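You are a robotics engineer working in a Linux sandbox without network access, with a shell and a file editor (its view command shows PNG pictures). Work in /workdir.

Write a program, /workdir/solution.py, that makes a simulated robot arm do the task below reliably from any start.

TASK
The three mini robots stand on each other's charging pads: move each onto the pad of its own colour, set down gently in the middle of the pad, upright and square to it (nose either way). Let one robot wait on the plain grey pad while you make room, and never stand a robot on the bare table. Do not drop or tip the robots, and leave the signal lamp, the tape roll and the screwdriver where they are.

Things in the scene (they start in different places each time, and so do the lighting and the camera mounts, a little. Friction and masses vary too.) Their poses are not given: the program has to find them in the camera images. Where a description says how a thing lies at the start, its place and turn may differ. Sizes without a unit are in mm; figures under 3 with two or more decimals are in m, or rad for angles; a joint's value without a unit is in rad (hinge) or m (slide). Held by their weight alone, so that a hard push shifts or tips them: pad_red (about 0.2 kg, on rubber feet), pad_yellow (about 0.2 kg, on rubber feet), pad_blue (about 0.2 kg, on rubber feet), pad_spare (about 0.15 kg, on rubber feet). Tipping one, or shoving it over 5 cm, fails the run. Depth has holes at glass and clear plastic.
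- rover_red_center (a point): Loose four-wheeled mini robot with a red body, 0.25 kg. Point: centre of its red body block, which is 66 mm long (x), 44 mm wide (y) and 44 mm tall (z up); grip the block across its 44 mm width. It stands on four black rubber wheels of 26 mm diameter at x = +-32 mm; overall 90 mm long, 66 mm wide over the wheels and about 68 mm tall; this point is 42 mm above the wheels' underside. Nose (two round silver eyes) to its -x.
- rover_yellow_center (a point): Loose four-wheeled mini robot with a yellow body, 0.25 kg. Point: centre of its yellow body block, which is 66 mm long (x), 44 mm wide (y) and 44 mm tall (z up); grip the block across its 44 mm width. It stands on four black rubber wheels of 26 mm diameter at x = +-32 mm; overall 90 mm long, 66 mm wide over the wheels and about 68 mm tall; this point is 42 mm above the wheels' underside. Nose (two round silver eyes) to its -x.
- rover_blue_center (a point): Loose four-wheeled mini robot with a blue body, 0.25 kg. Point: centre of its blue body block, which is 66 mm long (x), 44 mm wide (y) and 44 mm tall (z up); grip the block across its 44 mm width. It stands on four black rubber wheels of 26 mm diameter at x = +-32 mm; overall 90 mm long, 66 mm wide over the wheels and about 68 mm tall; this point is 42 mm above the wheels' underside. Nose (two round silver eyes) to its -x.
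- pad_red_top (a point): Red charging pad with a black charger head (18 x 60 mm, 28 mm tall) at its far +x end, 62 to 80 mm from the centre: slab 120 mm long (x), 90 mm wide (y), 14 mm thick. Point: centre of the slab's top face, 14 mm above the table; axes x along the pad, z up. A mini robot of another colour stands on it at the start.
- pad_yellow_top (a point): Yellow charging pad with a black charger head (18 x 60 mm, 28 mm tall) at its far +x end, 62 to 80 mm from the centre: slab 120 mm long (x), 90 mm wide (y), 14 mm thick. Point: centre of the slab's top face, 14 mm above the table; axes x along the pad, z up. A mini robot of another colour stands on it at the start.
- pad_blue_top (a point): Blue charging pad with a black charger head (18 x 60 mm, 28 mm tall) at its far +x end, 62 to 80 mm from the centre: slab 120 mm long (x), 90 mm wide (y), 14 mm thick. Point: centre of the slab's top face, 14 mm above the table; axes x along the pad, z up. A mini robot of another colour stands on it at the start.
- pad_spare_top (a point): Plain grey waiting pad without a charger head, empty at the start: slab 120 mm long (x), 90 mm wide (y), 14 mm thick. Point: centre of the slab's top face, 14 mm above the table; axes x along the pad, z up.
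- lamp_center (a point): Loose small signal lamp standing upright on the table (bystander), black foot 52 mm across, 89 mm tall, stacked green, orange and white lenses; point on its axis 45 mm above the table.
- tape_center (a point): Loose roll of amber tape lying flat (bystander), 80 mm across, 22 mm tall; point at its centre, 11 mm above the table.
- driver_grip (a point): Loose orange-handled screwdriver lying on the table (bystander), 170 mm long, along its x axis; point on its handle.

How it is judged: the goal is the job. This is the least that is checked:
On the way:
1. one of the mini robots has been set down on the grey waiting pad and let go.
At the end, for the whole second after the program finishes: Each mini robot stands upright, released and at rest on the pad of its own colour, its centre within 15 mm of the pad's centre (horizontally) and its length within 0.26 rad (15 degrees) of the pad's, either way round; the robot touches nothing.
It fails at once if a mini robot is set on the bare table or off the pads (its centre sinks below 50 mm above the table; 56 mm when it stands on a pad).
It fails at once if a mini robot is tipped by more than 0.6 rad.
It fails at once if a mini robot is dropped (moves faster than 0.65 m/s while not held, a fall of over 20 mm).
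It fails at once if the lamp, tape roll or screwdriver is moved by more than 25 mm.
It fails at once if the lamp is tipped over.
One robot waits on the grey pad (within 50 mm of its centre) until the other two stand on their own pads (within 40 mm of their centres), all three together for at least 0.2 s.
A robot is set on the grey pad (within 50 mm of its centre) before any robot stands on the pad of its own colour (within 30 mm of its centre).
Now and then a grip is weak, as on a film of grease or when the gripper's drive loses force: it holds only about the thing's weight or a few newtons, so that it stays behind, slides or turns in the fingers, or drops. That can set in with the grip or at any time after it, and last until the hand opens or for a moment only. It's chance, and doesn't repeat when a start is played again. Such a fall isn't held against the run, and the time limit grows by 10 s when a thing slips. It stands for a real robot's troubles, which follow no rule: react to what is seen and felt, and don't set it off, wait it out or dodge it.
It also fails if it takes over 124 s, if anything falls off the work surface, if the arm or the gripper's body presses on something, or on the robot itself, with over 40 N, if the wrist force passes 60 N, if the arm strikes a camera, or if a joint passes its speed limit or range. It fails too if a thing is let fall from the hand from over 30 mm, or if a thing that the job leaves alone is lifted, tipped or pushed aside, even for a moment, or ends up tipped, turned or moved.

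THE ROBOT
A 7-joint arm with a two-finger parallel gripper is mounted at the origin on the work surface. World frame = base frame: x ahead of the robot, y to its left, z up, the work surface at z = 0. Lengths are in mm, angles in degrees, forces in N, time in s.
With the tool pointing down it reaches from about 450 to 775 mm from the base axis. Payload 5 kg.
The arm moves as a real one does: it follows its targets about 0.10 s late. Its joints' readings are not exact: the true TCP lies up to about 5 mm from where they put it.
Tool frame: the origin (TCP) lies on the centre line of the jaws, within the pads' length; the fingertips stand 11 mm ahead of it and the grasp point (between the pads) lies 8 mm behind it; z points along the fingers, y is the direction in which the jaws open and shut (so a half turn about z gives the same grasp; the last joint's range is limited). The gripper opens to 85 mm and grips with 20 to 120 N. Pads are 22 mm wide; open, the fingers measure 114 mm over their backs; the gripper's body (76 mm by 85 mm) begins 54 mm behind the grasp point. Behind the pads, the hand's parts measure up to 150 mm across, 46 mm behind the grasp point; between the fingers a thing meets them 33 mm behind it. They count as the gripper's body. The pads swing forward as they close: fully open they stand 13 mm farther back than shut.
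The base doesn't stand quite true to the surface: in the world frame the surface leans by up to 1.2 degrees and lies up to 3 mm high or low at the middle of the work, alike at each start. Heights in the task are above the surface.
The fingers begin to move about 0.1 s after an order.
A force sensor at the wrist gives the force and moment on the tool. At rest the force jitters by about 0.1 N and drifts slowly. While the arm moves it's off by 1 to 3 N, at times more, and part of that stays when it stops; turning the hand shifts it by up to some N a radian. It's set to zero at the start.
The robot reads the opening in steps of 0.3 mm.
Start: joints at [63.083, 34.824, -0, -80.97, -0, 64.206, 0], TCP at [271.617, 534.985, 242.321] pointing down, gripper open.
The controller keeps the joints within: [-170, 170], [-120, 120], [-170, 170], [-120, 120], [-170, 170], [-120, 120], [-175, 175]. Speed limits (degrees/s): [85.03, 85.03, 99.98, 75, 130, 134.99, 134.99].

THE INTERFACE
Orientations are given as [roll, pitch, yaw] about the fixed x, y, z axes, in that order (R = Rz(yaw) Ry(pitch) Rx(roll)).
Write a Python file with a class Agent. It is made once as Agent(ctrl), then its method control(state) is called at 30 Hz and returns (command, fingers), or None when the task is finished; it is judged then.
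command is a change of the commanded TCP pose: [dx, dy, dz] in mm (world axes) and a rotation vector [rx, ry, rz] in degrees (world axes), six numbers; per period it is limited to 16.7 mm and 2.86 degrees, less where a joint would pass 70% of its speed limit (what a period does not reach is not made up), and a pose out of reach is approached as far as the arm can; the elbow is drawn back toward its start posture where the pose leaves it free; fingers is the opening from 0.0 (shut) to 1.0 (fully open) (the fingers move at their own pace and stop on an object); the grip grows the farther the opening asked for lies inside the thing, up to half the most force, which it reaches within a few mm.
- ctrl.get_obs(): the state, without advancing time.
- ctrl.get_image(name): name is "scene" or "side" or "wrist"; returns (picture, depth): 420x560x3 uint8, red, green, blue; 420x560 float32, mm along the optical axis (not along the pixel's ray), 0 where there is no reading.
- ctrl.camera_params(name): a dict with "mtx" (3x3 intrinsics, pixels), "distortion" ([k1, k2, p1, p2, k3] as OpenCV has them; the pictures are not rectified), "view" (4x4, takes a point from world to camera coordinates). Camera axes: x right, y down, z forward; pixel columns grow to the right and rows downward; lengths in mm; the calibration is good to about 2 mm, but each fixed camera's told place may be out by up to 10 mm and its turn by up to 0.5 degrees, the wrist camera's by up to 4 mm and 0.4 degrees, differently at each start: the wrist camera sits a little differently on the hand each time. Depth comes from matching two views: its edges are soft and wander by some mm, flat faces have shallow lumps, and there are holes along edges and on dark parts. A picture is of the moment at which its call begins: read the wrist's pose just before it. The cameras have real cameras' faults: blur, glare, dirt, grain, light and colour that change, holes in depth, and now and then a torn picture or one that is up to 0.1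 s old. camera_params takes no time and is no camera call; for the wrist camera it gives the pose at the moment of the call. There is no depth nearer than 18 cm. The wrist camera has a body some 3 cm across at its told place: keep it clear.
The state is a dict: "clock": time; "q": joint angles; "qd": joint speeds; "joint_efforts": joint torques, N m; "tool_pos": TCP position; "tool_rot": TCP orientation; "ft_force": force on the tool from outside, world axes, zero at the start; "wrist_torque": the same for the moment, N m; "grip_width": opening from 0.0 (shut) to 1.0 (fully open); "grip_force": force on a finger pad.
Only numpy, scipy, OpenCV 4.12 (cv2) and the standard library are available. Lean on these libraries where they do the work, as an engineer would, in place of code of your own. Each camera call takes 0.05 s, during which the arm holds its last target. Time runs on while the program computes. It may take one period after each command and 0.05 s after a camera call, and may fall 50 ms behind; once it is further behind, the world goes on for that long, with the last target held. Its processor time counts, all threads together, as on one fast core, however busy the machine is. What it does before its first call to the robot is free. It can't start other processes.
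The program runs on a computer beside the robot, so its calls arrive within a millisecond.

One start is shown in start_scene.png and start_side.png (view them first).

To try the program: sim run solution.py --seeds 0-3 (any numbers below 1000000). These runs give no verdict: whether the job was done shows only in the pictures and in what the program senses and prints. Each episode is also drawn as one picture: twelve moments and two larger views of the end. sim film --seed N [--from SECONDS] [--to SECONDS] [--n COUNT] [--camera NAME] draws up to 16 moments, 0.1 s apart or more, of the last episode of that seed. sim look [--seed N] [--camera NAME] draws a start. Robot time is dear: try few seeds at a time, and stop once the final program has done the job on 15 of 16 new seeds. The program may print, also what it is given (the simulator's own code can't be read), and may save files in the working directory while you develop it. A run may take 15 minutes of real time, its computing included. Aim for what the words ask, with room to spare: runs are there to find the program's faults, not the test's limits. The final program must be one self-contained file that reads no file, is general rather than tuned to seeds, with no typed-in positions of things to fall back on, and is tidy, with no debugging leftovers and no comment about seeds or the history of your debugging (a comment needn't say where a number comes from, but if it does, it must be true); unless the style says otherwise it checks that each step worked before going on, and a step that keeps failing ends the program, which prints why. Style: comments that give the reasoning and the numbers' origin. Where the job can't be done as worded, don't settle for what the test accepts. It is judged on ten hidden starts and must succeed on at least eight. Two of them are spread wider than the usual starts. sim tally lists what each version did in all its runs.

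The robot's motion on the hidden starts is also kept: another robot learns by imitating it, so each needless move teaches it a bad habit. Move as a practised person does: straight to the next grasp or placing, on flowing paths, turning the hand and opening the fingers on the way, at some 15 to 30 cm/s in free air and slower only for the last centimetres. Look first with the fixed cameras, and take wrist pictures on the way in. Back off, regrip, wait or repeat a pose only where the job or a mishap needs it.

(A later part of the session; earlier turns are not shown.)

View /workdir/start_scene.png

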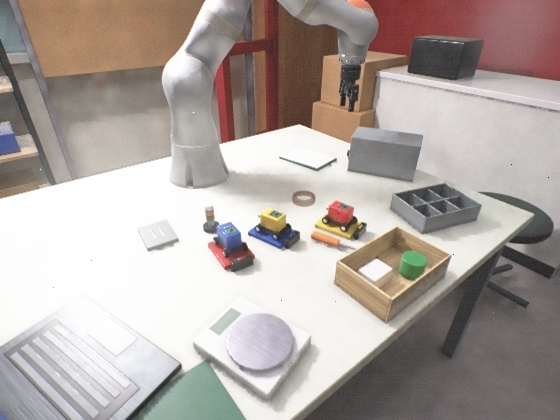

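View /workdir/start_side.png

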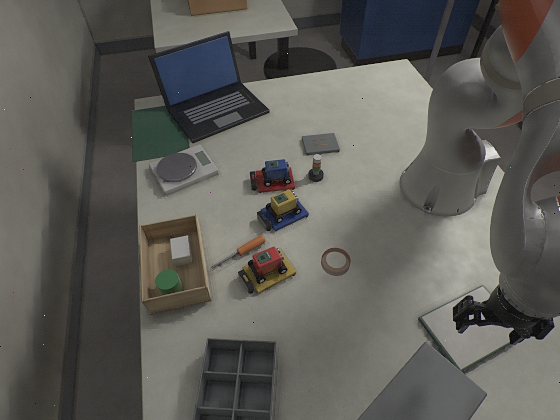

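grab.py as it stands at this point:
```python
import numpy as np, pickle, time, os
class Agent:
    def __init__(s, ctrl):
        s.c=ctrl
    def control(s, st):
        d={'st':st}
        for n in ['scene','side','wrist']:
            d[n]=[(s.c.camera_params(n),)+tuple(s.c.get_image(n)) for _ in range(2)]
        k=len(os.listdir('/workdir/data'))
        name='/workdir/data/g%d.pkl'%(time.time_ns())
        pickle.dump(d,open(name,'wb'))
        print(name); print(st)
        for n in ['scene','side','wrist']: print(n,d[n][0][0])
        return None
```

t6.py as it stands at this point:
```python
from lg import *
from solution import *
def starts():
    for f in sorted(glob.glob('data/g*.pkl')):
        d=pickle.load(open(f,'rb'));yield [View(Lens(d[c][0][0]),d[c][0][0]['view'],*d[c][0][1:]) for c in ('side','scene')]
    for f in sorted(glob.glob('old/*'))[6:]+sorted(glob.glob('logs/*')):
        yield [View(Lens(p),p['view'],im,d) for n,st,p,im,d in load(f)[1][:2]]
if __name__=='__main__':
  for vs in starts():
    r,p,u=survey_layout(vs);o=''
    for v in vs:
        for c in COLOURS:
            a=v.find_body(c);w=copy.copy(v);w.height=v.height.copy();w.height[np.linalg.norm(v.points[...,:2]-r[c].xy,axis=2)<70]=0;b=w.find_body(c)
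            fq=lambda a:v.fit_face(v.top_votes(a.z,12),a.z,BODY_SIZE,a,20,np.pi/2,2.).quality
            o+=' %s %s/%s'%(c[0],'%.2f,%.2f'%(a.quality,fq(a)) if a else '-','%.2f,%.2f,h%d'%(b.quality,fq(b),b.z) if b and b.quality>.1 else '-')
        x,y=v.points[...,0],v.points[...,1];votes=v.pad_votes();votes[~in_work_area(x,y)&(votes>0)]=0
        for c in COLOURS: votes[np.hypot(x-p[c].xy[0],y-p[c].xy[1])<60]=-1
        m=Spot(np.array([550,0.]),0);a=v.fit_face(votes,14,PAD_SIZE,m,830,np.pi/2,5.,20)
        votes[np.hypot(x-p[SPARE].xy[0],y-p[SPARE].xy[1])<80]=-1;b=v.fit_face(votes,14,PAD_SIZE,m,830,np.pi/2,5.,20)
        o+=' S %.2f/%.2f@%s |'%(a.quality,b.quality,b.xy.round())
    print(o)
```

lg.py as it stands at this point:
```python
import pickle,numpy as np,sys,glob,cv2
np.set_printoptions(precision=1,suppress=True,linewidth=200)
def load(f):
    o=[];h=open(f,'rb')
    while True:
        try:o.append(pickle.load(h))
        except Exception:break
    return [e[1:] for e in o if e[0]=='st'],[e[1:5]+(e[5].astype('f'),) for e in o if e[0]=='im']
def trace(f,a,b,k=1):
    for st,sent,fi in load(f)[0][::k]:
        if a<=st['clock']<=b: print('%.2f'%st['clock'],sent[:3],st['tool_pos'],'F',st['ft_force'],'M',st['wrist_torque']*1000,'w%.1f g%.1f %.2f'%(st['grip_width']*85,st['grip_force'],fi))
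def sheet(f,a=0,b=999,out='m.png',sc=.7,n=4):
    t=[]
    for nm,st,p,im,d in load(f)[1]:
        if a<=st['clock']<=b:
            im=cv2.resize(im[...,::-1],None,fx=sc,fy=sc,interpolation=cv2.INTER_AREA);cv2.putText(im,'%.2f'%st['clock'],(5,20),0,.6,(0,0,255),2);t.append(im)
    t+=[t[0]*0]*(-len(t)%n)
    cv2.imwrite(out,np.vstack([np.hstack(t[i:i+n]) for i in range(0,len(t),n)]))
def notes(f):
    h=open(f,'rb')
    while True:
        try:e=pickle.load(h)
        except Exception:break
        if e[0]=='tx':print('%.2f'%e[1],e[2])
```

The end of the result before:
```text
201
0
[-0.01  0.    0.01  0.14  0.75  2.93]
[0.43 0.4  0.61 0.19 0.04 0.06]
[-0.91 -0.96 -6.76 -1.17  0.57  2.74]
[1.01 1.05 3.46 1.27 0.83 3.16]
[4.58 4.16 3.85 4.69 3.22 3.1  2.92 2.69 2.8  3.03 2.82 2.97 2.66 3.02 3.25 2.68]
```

```bash
cd /workdir; sim run solution.py --seeds 200-207 | grep -v -e drawn -e printed
```

```text
seed 200: ran (26.9 s, 0.17 s of it while the program computed)
  peaks (forces smoothed over 0.04 s; joint_speed as a share of its limit): {'wrist_N': 8.19, 'joint_speed': 0.5}
    yellow robot on grey pad: 1.0 mm and 0.6 degrees off
    blue robot on blue pad: 1.0 mm and 0.3 degrees off
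    red robot on red pad: 2.5 mm and 0.9 degrees off
    yellow robot on yellow pad: 0.0 mm and 0.0 degrees off
    Done: each robot was seen standing on its own pad.
seed 201: ran (25.92 s, 0.17 s of it while the program computed)
  peaks (forces smoothed over 0.04 s; joint_speed as a share of its limit): {'wrist_N': 11.79, 'joint_speed': 0.49}
    yellow robot on grey pad: 0.3 mm and 0.0 degrees off
    blue robot on blue pad: 1.4 mm and 0.3 degrees off
    red robot on red pad: 2.4 mm and 0.6 degrees off
    yellow robot on yellow pad: 1.4 mm and 0.3 degrees off
    Done: each robot was seen standing on its own pad.
seed 202: ran (27.3 s, 0.17 s of it while the program computed)
  peaks (forces smoothed over 0.04 s; joint_speed as a share of its limit): {'wrist_N': 12.44, 'joint_speed': 0.6}
    red robot on grey pad: 2.4 mm and 0.3 degrees off
    yellow robot on yellow pad: 1.6 mm and 0.9 degrees off
    blue robot on blue pad: 1.4 mm and 0.6 degrees off
    red robot on red pad: 1.0 mm and 1.4 degrees off
    Done: each robot was seen standing on its own pad.
seed 203: ran (26.17 s, 0.28 s of it while the program computed)
  peaks (forces smoothed over 0.04 s; joint_speed as a share of its limit): {'wrist_N': 15.26, 'joint_speed': 0.59}
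    blue robot on grey pad: 1.4 mm and 0.9 degrees off
    Lined up anew: the robot hangs 0 mm lower, turned by -0 degrees
    red robot on red pad: 1.2 mm and 0.6 degrees off
    yellow robot on yellow pad: 2.4 mm and 0.9 degrees off
    blue robot on blue pad: 0.2 mm and 0.6 degrees off
    Done: each robot was seen standing on its own pad.
seed 204: ran (25.53 s, 0.17 s of it while the program computed)
  peaks (forces smoothed over 0.04 s; joint_speed as a share of its limit): {'wrist_N': 15.74, 'joint_speed': 0.59}
    red robot on grey pad: 1.0 mm and 0.9 degrees off
    yellow robot on yellow pad: 1.0 mm and 0.6 degrees off
    blue robot on blue pad: 2.4 mm and 0.9 degrees off
    red robot on red pad: 1.0 mm and 0.3 degrees off
    Done: each robot was seen standing on its own pad.
seed 205: ran (2.55 s, 0.75 s of it while the program computed)
  peaks (forces smoothed over 0.04 s; joint_speed as a share of its limit): {'wrist_N': 0.03, 'joint_speed': 0.0}
    Stopped: the fixed cameras do not show three robots and four pads
seed 206: ran (32.96 s, 0.29 s of it while the program computed)
  peaks (forces smoothed over 0.04 s; joint_speed as a share of its limit): {'wrist_N': 12.67, 'joint_speed': 0.61}
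    red robot on grey pad: 1.0 mm and 0.3 degrees off
    yellow robot on yellow pad: 1.4 mm and 0.3 degrees off
    Lined up anew: the robot hangs 31 mm lower, turned by -0 degrees
    blue robot to blue pad: the grip went weak on lifting
    blue robot on blue pad: 1.2 mm and 0.0 degrees off
    red robot on red pad: 2.2 mm and 0.0 degrees off
    Done: each robot was seen standing on its own pad.
seed 207: ran (31.47 s, 0.29 s of it while the program computed)
  peaks (forces smoothed over 0.04 s; joint_speed as a share of its limit): {'wrist_N': 32.8, 'joint_speed': 0.6}
    red robot on grey pad: 2.2 mm and 1.1 degrees off
    yellow robot on yellow pad: 2.4 mm and 0.3 degrees off
    Lined up anew: the robot hangs 30 mm lower, turned by -0 degrees
    blue robot to blue pad: it slipped out of the fingers
    blue robot on blue pad: 1.7 mm and 2.0 degrees off
    red robot on red pad: 2.2 mm and 0.3 degrees off
    Done: each robot was seen standing on its own pad.
8 run
```

```bash
cd /workdir; sim run grab.py --seeds 205 >/dev/null; cat > t11.py <<'E'
from t6 import *
f=sorted(glob.glob('data/g*.pkl'))[-1];d=pickle.load(open(f,'rb'))
vs=[View(Lens(d[c][0][0]),d[c][0][0]['view'],*d[c][0][1:]) for c in ('side','scene')]
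rows=[]
for v in vs:
    m=np.dstack([v.coloured(c)*255 for c in COLOURS[::-1]]).astype(np.uint8)
    h=cv2.applyColorMap(np.clip((np.nan_to_num(v.height,nan=-15)+15)*2.5,0,255).astype(np.uint8),cv2.COLORMAP_TURBO)
    rows.append(np.hstack([v.rgb[...,::-1],m,h]));print(v.white)
    for c in COLOURS:print(c,list(v.find_bodies(c)),survey_rover([v],c,height=78))
cv2.imwrite('m.png',np.vstack(rows))
E
python3 t11.py; sim film --seed 207 --from 15 --to 21 --n 16 --camera wrist
```

View /workdir/m.png

```text
[216. 213. 204.]
red [Spot(xy=array([536.3, 236.8]), yaw=0.0, z=78.36442565917969, quality=0.5551219582557678, slope=array([0., 0.]))] Spot(xy=array([553.2, 238.6]), yaw=np.float64(-0.2207963267948954), z=76.4095462758511, quality=0.39306162047244797, slope=array([0., 0.]))
yellow [Spot(xy=array([768.1, 142. ]), yaw=0.0, z=42.269004821777344, quality=0.12189767509698868, slope=array([0., 0.]))] None
blue [Spot(xy=array([455.2, 118.1]), yaw=0.0, z=77.79222106933594, quality=0.5307590365409851, slope=array([0., 0.]))] Spot(xy=array([465.9, 122.7]), yaw=np.float64(-0.17579632679489526), z=73.13933658366372, quality=0.41497204415021116, slope=array([0., 0.]))
[152. 157. 150.]
red [Spot(xy=array([555.8, 212.5]), yaw=0.0, z=77.00663757324219, quality=0.4136708080768585, slope=array([0., 0.]))] Spot(xy=array([557.3, 210.1]), yaw=np.float64(-0.19579632679489536), z=94.13330455375134, quality=0.29459119387748167, slope=array([0., 0.]))
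yellow [Spot(xy=array([767.3, 126.7]), yaw=0.0, z=64.52982330322266, quality=0.31664326786994934, slope=array([0., 0.])), Spot(xy=array([773.3,   6.7]), yaw=0.0, z=69.87735748291016, quality=0.25359806418418884, slope=array([0., 0.])), Spot(xy=array([ 479.3, -305.3]), yaw=0.0, z=73.71757507324219, quality=0.22471193969249725, slope=array([0., 0.]))] Spot(xy=array([ 461.3, -306.9]), yaw=np.float64(0.07420367320510485), z=86.83631473245971, quality=0.18816325501994857, slope=array([0., 0.]))
blue [Spot(xy=array([474.1,  93.5]), yaw=0.0, z=76.87013244628906, quality=0.5196315050125122, slope=array([0., 0.]))] Spot(xy=array([473.6,  91.5]), yaw=np.float64(-0.20079632679489537), z=91.8623285401353, quality=0.4245881092288428, slope=array([0., 0.]))
picture: /workdir/pics/part_1_207.png
```

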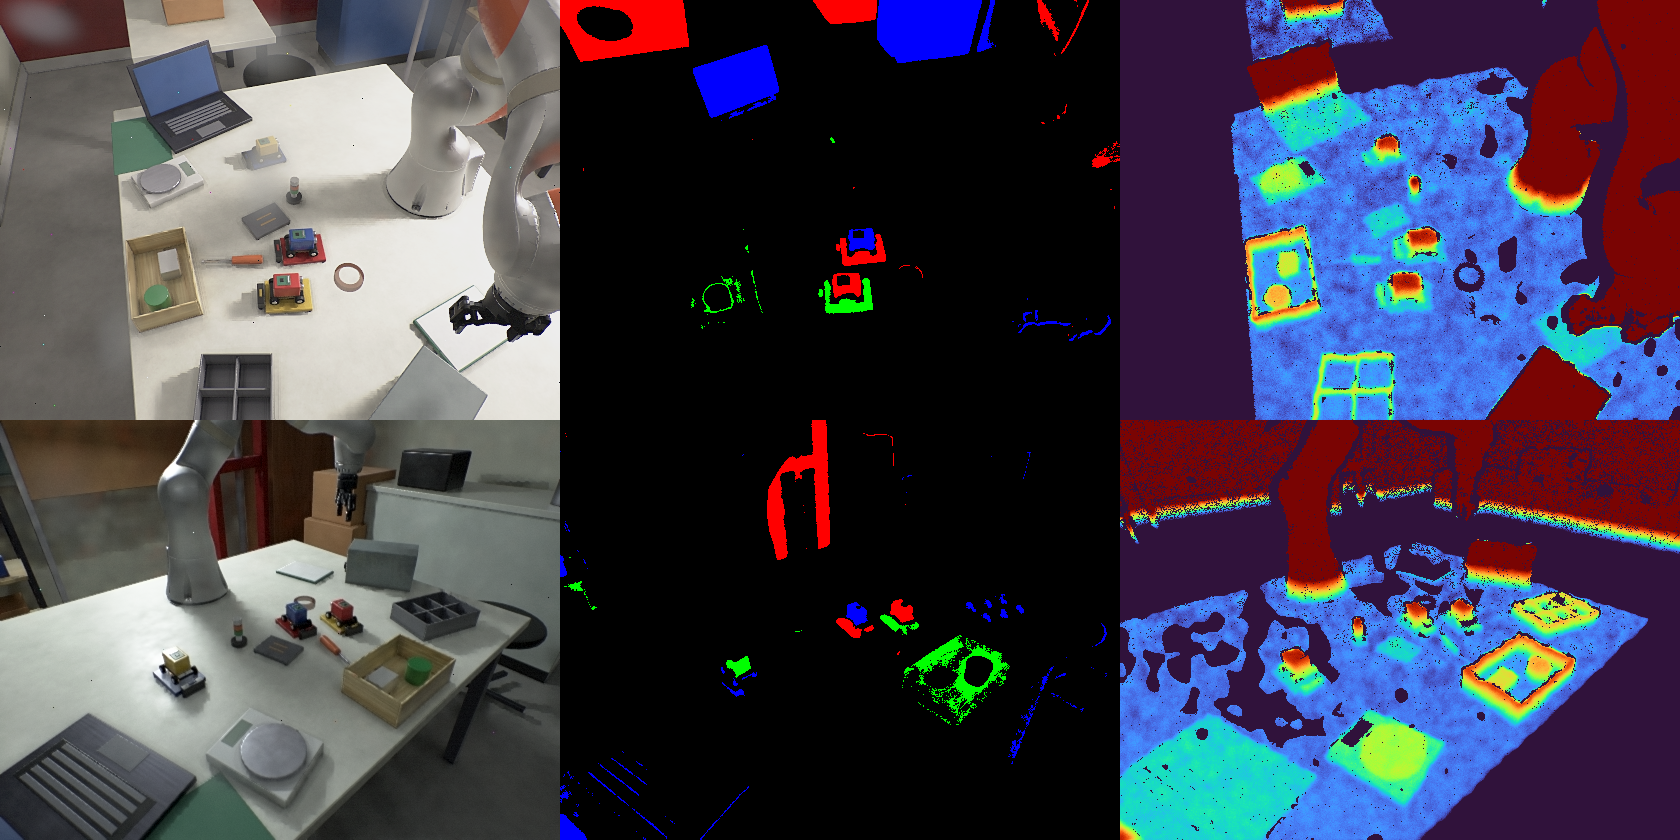

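View /workdir/pics/part_1_207.png

```bash
cd /workdir; python3 -c "
from lg import *
trace('logs/1799225145210142758.pkl',8.85,11.2)" | cut -c1-150
```

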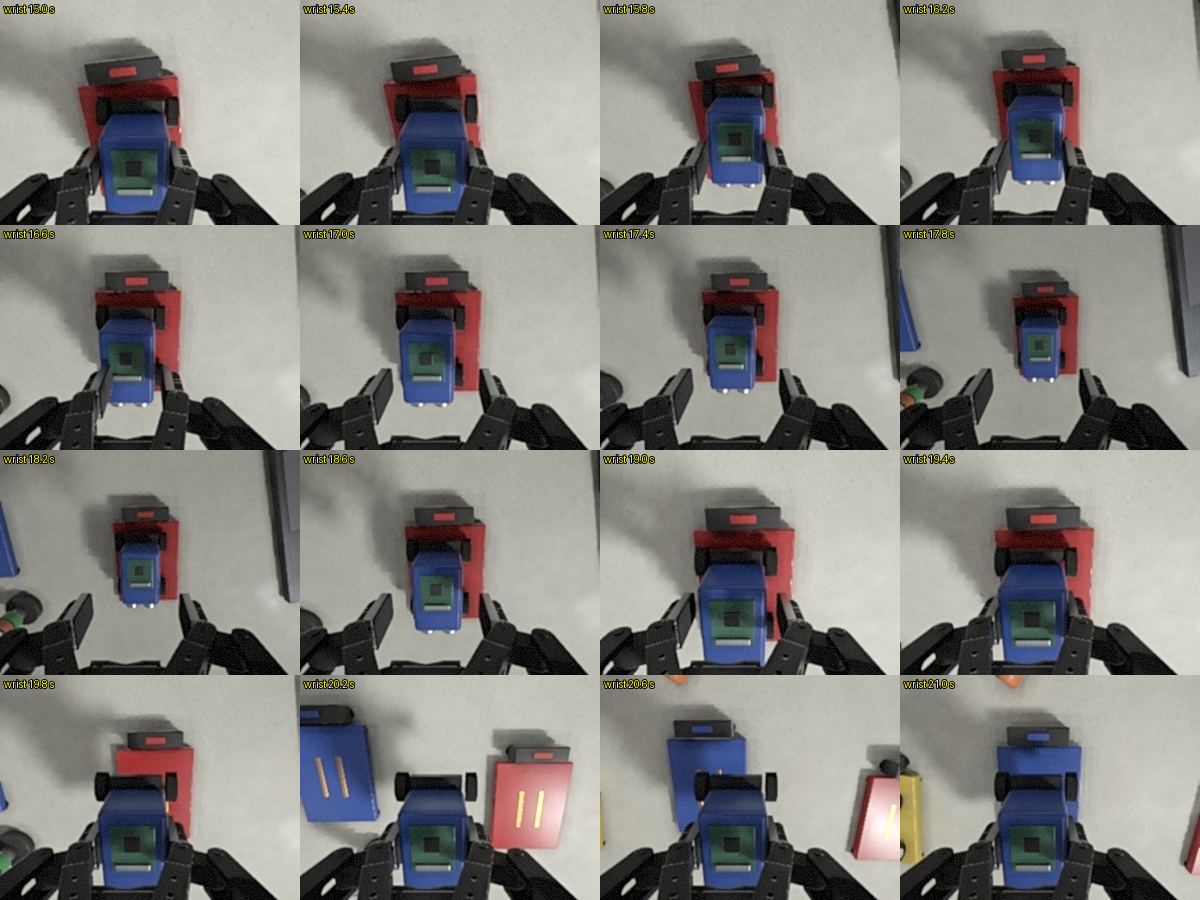

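```text
8.88 [513.3 293.  101.6] [513.5 293.3 117.5] F [1.7 1.8 2. ] M [ -7.6  14.2 -50.6] w66.1 g0.0 66.00
8.91 [513.3 293.   95.8] [513.5 293.2 114.1] F [1.2 2.2 1.2] M [ -0.4  15.6 -57.3] w66.1 g0.0 66.00
8.94 [513.3 293.   89.7] [513.4 293.1 109.8] F [1.6 2.2 0.4] M [ -0.7  16.1 -62.3] w66.1 g0.0 66.00
8.97 [513.3 293.   83.5] [513.5 293.1 105.1] F [0.9 2.7 1.1] M [  2.6  16.4 -62.6] w66.1 g0.0 66.00
9.01 [513.3 293.   77.6] [513.5 293.1  99.7] F [1.7 2.7 0.7] M [ -3.   17.2 -60.8] w66.1 g0.0 66.00
9.04 [513.3 293.   72. ] [513.4 293.1  93.9] F [1.4 2.4 0.5] M [  4.8  22.5 -56.6] w66.1 g0.0 66.00
9.07 [513.3 293.   67. ] [513.4 293.1  88. ] F [ 1.7  2.2 -0.3] M [ 12.4  12.7 -61.7] w66.1 g0.0 66.00
9.11 [513.3 293.   62.7] [513.4 293.1  82.1] F [ 1.6  2.9 -0.5] M [ 10.9  15.5 -61.4] w66.1 g0.0 66.00
9.14 [513.3 293.   59.1] [513.3 293.   76.4] F [ 1.2  2.5 -1. ] M [  8.7   1.6 -61.5] w66.1 g0.0 66.00
9.18 [513.3 293.   56.5] [513.2 293.   71.1] F [ 1.4  2.6 -1.1] M [ 17.  14. -52.] w66.1 g0.0 66.00
9.21 [513.3 293.   54.6] [513.2 293.   66.4] F [ 1.9  1.9 -1. ] M [ -6.9  12.6 -58.4] w66.1 g0.0 66.00
9.24 [513.3 293.   53.4] [513.1 293.   62.4] F [ 1.8  2.2 -1.3] M [  9.5   1.8 -66.3] w66.1 g0.0 66.00
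9.28 [513.3 293.   52.8] [513.2 293.   59.2] F [ 1.9  2.  -1.5] M [  4.6  10.1 -65.6] w66.1 g0.0 30.00
9.31 [513.3 293.   52.5] [513.1 293.   56.7] F [ 1.5  2.2 -1.6] M [  1.4  11.8 -63.7] w66.1 g0.0 30.00
9.34 [513.3 293.   52.5] [513.1 292.9  54.9] F [ 1.6  2.1 -1.1] M [  5.1   7.  -58.7] w66.1 g0.0 30.00
9.38 [513.3 293.   52.5] [513.1 292.9  53.7] F [ 1.5  2.3 -0.5] M [  4.3   9.9 -58. ] w66.1 g0.0 30.00
9.41 [513.3 293.   52.5] [513.1 292.9  53.1] F [ 1.4  2.1 -0.4] M [  4.3  11.7 -57.1] w62.6 g0.0 30.00
9.44 [513.3 293.   52.5] [513.1 293.   52.7] F [ 1.3  1.9 -0.2] M [  2.2  11.8 -66.4] w57.7 g0.0 30.00
9.47 [513.3 293.   52.5] [513.2 293.   52.6] F [1.2 2.  0.1] M [  1.9  15.8 -58.7] w52.9 g0.0 30.00
9.51 [513.3 293.   52.5] [513.2 293.   52.6] F [1.4 1.9 0.1] M [  3.3  20.3 -55.2] w48.0 g0.0 30.00
9.54 [513.3 293.   52.6] [513.2 293.1  52.6] F [-2.1 -1.8 18.1] M [153.8 520.3  76.3] w43.2 g43.5 30.00
9.62 [513.3 293.   53. ] [513.3 293.1  52.7] F [0.1 1.5 6.4] M [-10.4 316.4 -33.3] w43.2 g59.9 30.00
9.66 [513.3 293.   54.2] [513.3 293.1  52.7] F [0.1 1.5 5.7] M [ -0.2 287.9 -26.2] w43.2 g59.9 30.00
9.69 [513.3 293.   56.3] [513.2 293.1  52.8] F [0.9 2.  1.1] M [ 62.1 134.9 -30. ] w43.2 g60.6 30.00
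9.72 [513.3 293.   59.4] [513.2 293.   53. ] F [ 1.4  1.7 -3.2] M [  4.6  -8.5 -56.6] w43.2 g61.1 30.00
9.76 [513.3 293.   63.7] [513.1 293.   53.8] F [ 1.3  1.5 -3.5] M [ 12.1  -0.1 -54.6] w43.2 g61.4 30.00
9.79 [513.3 293.   68.9] [513.  292.9  55.4] F [ 1.1  1.8 -4. ] M [  5.8   5.1 -54.2] w43.2 g61.4 30.00
9.82 [513.3 293.   74.1] [513.  292.9  57.9] F [ 1.4  1.5 -3.6] M [  1.4  13.  -55.1] w43.5 g18.8 30.00
9.86 [513.3 293.   78.4] [513.  292.8  61.3] F [ 1.9  2.1 -3.7] M [ -5.   15.1 -63.5] w43.5 g12.2 30.00
9.89 [513.3 293.   80.9] [513.1 292.9  65.7] F [ 2.3  1.5 -2.2] M [-434.9  -91.7  -57.3] w43.5 g9.1 30.00
9.93 [513.3 293.   81.9] [513.2 292.9  70.3] F [ 0.9  2.3 -0.6] M [ 13.2  17.  -52.8] w43.5 g7.2 30.00
9.96 [513.3 293.   82. ] [513.3 292.9  74.6] F [1.7 1.8 1.2] M [-101.9   -6.1  -60.6] w43.5 g6.2 30.00
9.99 [513.3 293.   82. ] [513.4 293.   77.9] F [1.9 2.1 1.5] M [-115.4  -14.2  -56.4] w43.5 g5.4 30.00
10.03 [513.3 293.   82. ] [513.5 293.1  80. ] F [1.8 1.8 1.1] M [-95.8 -17.1 -58.2] w43.5 g5.9 30.00
10.06 [513.3 293.   82. ] [513.5 293.1  81.1] F [1.4 1.7 0.2] M [-86.3 -18.9 -54.7] w43.5 g8.2 30.00
10.09 [513.3 293.   82. ] [513.4 293.1  81.7] F [ 1.7  1.6 -0.5] M [-34.8  -8.9 -64.7] w43.5 g9.4 30.00
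10.12 [513.3 293.   82. ] [513.3 293.1  81.9] F [ 1.6  2.  -0.8] M [ 17.1 -18.7 -56.1] w43.5 g9.8 30.00
10.16 [513.3 293.   82. ] [513.3 293.1  82. ] F [ 1.5  2.2 -0.9] M [ 62.8 -27.9 -56.3] w43.5 g9.9 30.00
10.24 [513.3 293.   82. ] [513.3 293.   82. ] F [ 1.6  2.4 -1.1] M [ 84.1 -32.6 -47.4] w43.5 g10.0 30.00
10.45 [513.5 293.1  82.2] [513.3 293.   82. ] F [ 1.8  1.7 -1. ] M [ -11.3 -105.6  -44.7] w43.5 g10.0 30.00
10.48 [513.9 293.2  82.6] [513.3 293.   82. ] F [ 1.7  2.  -1. ] M [ -7.5 -88.7 -48.8] w43.5 g10.0 30.00
10.52 [514.7 293.4  83.3] [513.3 293.1  82. ] F [ 1.3  1.7 -1.2] M [ 18.5  28.3 -34.8] w43.5 g10.0 30.00
10.55 [515.6 293.6  84.2] [513.4 293.1  82.2] F [ 0.8  1.6 -1.3] M [ 11.8  72.6 -37.4] w43.5 g10.0 30.00
10.58 [516.6 293.9  85.1] [513.7 293.1  82.4] F [ 0.9  1.3 -1.2] M [ -0.5  74.  -31.3] w43.5 g10.0 30.00
10.62 [517.6 294.1  85.9] [514.2 293.3  83. ] F [ 0.6  2.  -1. ] M [ -0.8  80.6 -32.2] w43.5 g10.0 30.00
10.65 [518.2 294.3  86.5] [515.  293.4  83.7] F [ 0.7  2.2 -1. ] M [  3.   65.2 -49.1] w43.2 g10.0 30.00
10.68 [518.6 294.4  86.8] [515.9 293.6  84.4] F [ 1.1  2.1 -1.2] M [  1.3  54.8 -48.8] w43.2 g10.0 30.00
10.72 [518.8 294.4  86.8] [516.8 293.9  85.2] F [ 1.   2.2 -0.8] M [  5.3  45.2 -48.7] w43.2 g10.0 30.00
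10.75 [518.8 294.4  86.6] [517.6 294.1  85.9] F [ 1.8  2.6 -0.2] M [  6.8  39.6 -55. ] w43.2 g10.0 30.00
10.78 [518.8 294.4  86.4] [518.1 294.2  86.3] F [ 2.   2.  -0.6] M [  7.9  50.6 -57.4] w43.2 g10.0 30.00
10.82 [518.8 294.4  86.2] [518.5 294.3  86.5] F [ 1.7  2.2 -0.5] M [ 23.1  53.2 -63.3] w42.9 g10.0 30.00
10.85 [518.8 294.4  86. ] [518.6 294.4  86.6] F [ 1.4  2.1 -0. ] M [  4.1  98.6 -55. ] w42.9 g10.0 30.00
10.88 [518.8 294.4  85.8] [518.7 294.4  86.4] F [1.4 2.  1. ] M [-28.1  78.5 -43.2] w42.9 g10.3 30.00
10.92 [518.8 294.4  85.6] [518.8 294.4  86.3] F [1.8 1.8 1.2] M [-64.5  19.2 -59.2] w42.9 g10.8 30.00
10.95 [518.8 294.4  85.4] [518.8 294.4  86.2] F [1.8 2.  1.1] M [-90.    8.  -48.7] w42.9 g11.4 30.00
10.98 [518.8 294.4  85.2] [518.8 294.4  86. ] F [1.8 2.  1.3] M [-47.1   6.8 -43.4] w42.9 g12.1 30.00
11.02 [518.8 294.4  86. ] [518.8 294.4  85.8] F [1.7 2.  1.7] M [-27.3  10.6 -53.2] w42.9 g12.7 66.00
11.05 [518.8 294.4  86. ] [518.8 294.4  85.6] F [1.7 2.1 1.5] M [-39.3  -1.9 -43.2] w42.9 g13.3 66.00
11.08 [518.8 294.4  86. ] [518.8 294.4  85.6] F [1.8 2.4 0.5] M [  2.4 -37.  -45.2] w42.9 g13.5 66.00
11.12 [518.8 294.4  86. ] [518.8 294.3  85.7] F [ 1.4  2.1 -0.9] M [ -8.7  10.2 -54.4] w42.9 g13.2 66.00
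11.15 [518.8 294.4  86. ] [518.8 294.4  85.8] F [1.8 2.2 0.4] M [  6.7   9.7 -63.5] w46.4 g0.0 66.00
11.18 [518.8 294.4  86. ] [518.8 294.4  85.9] F [1.7 2.1 0.3] M [  7.9   3.  -69.8] w51.3 g0.0 66.00
```

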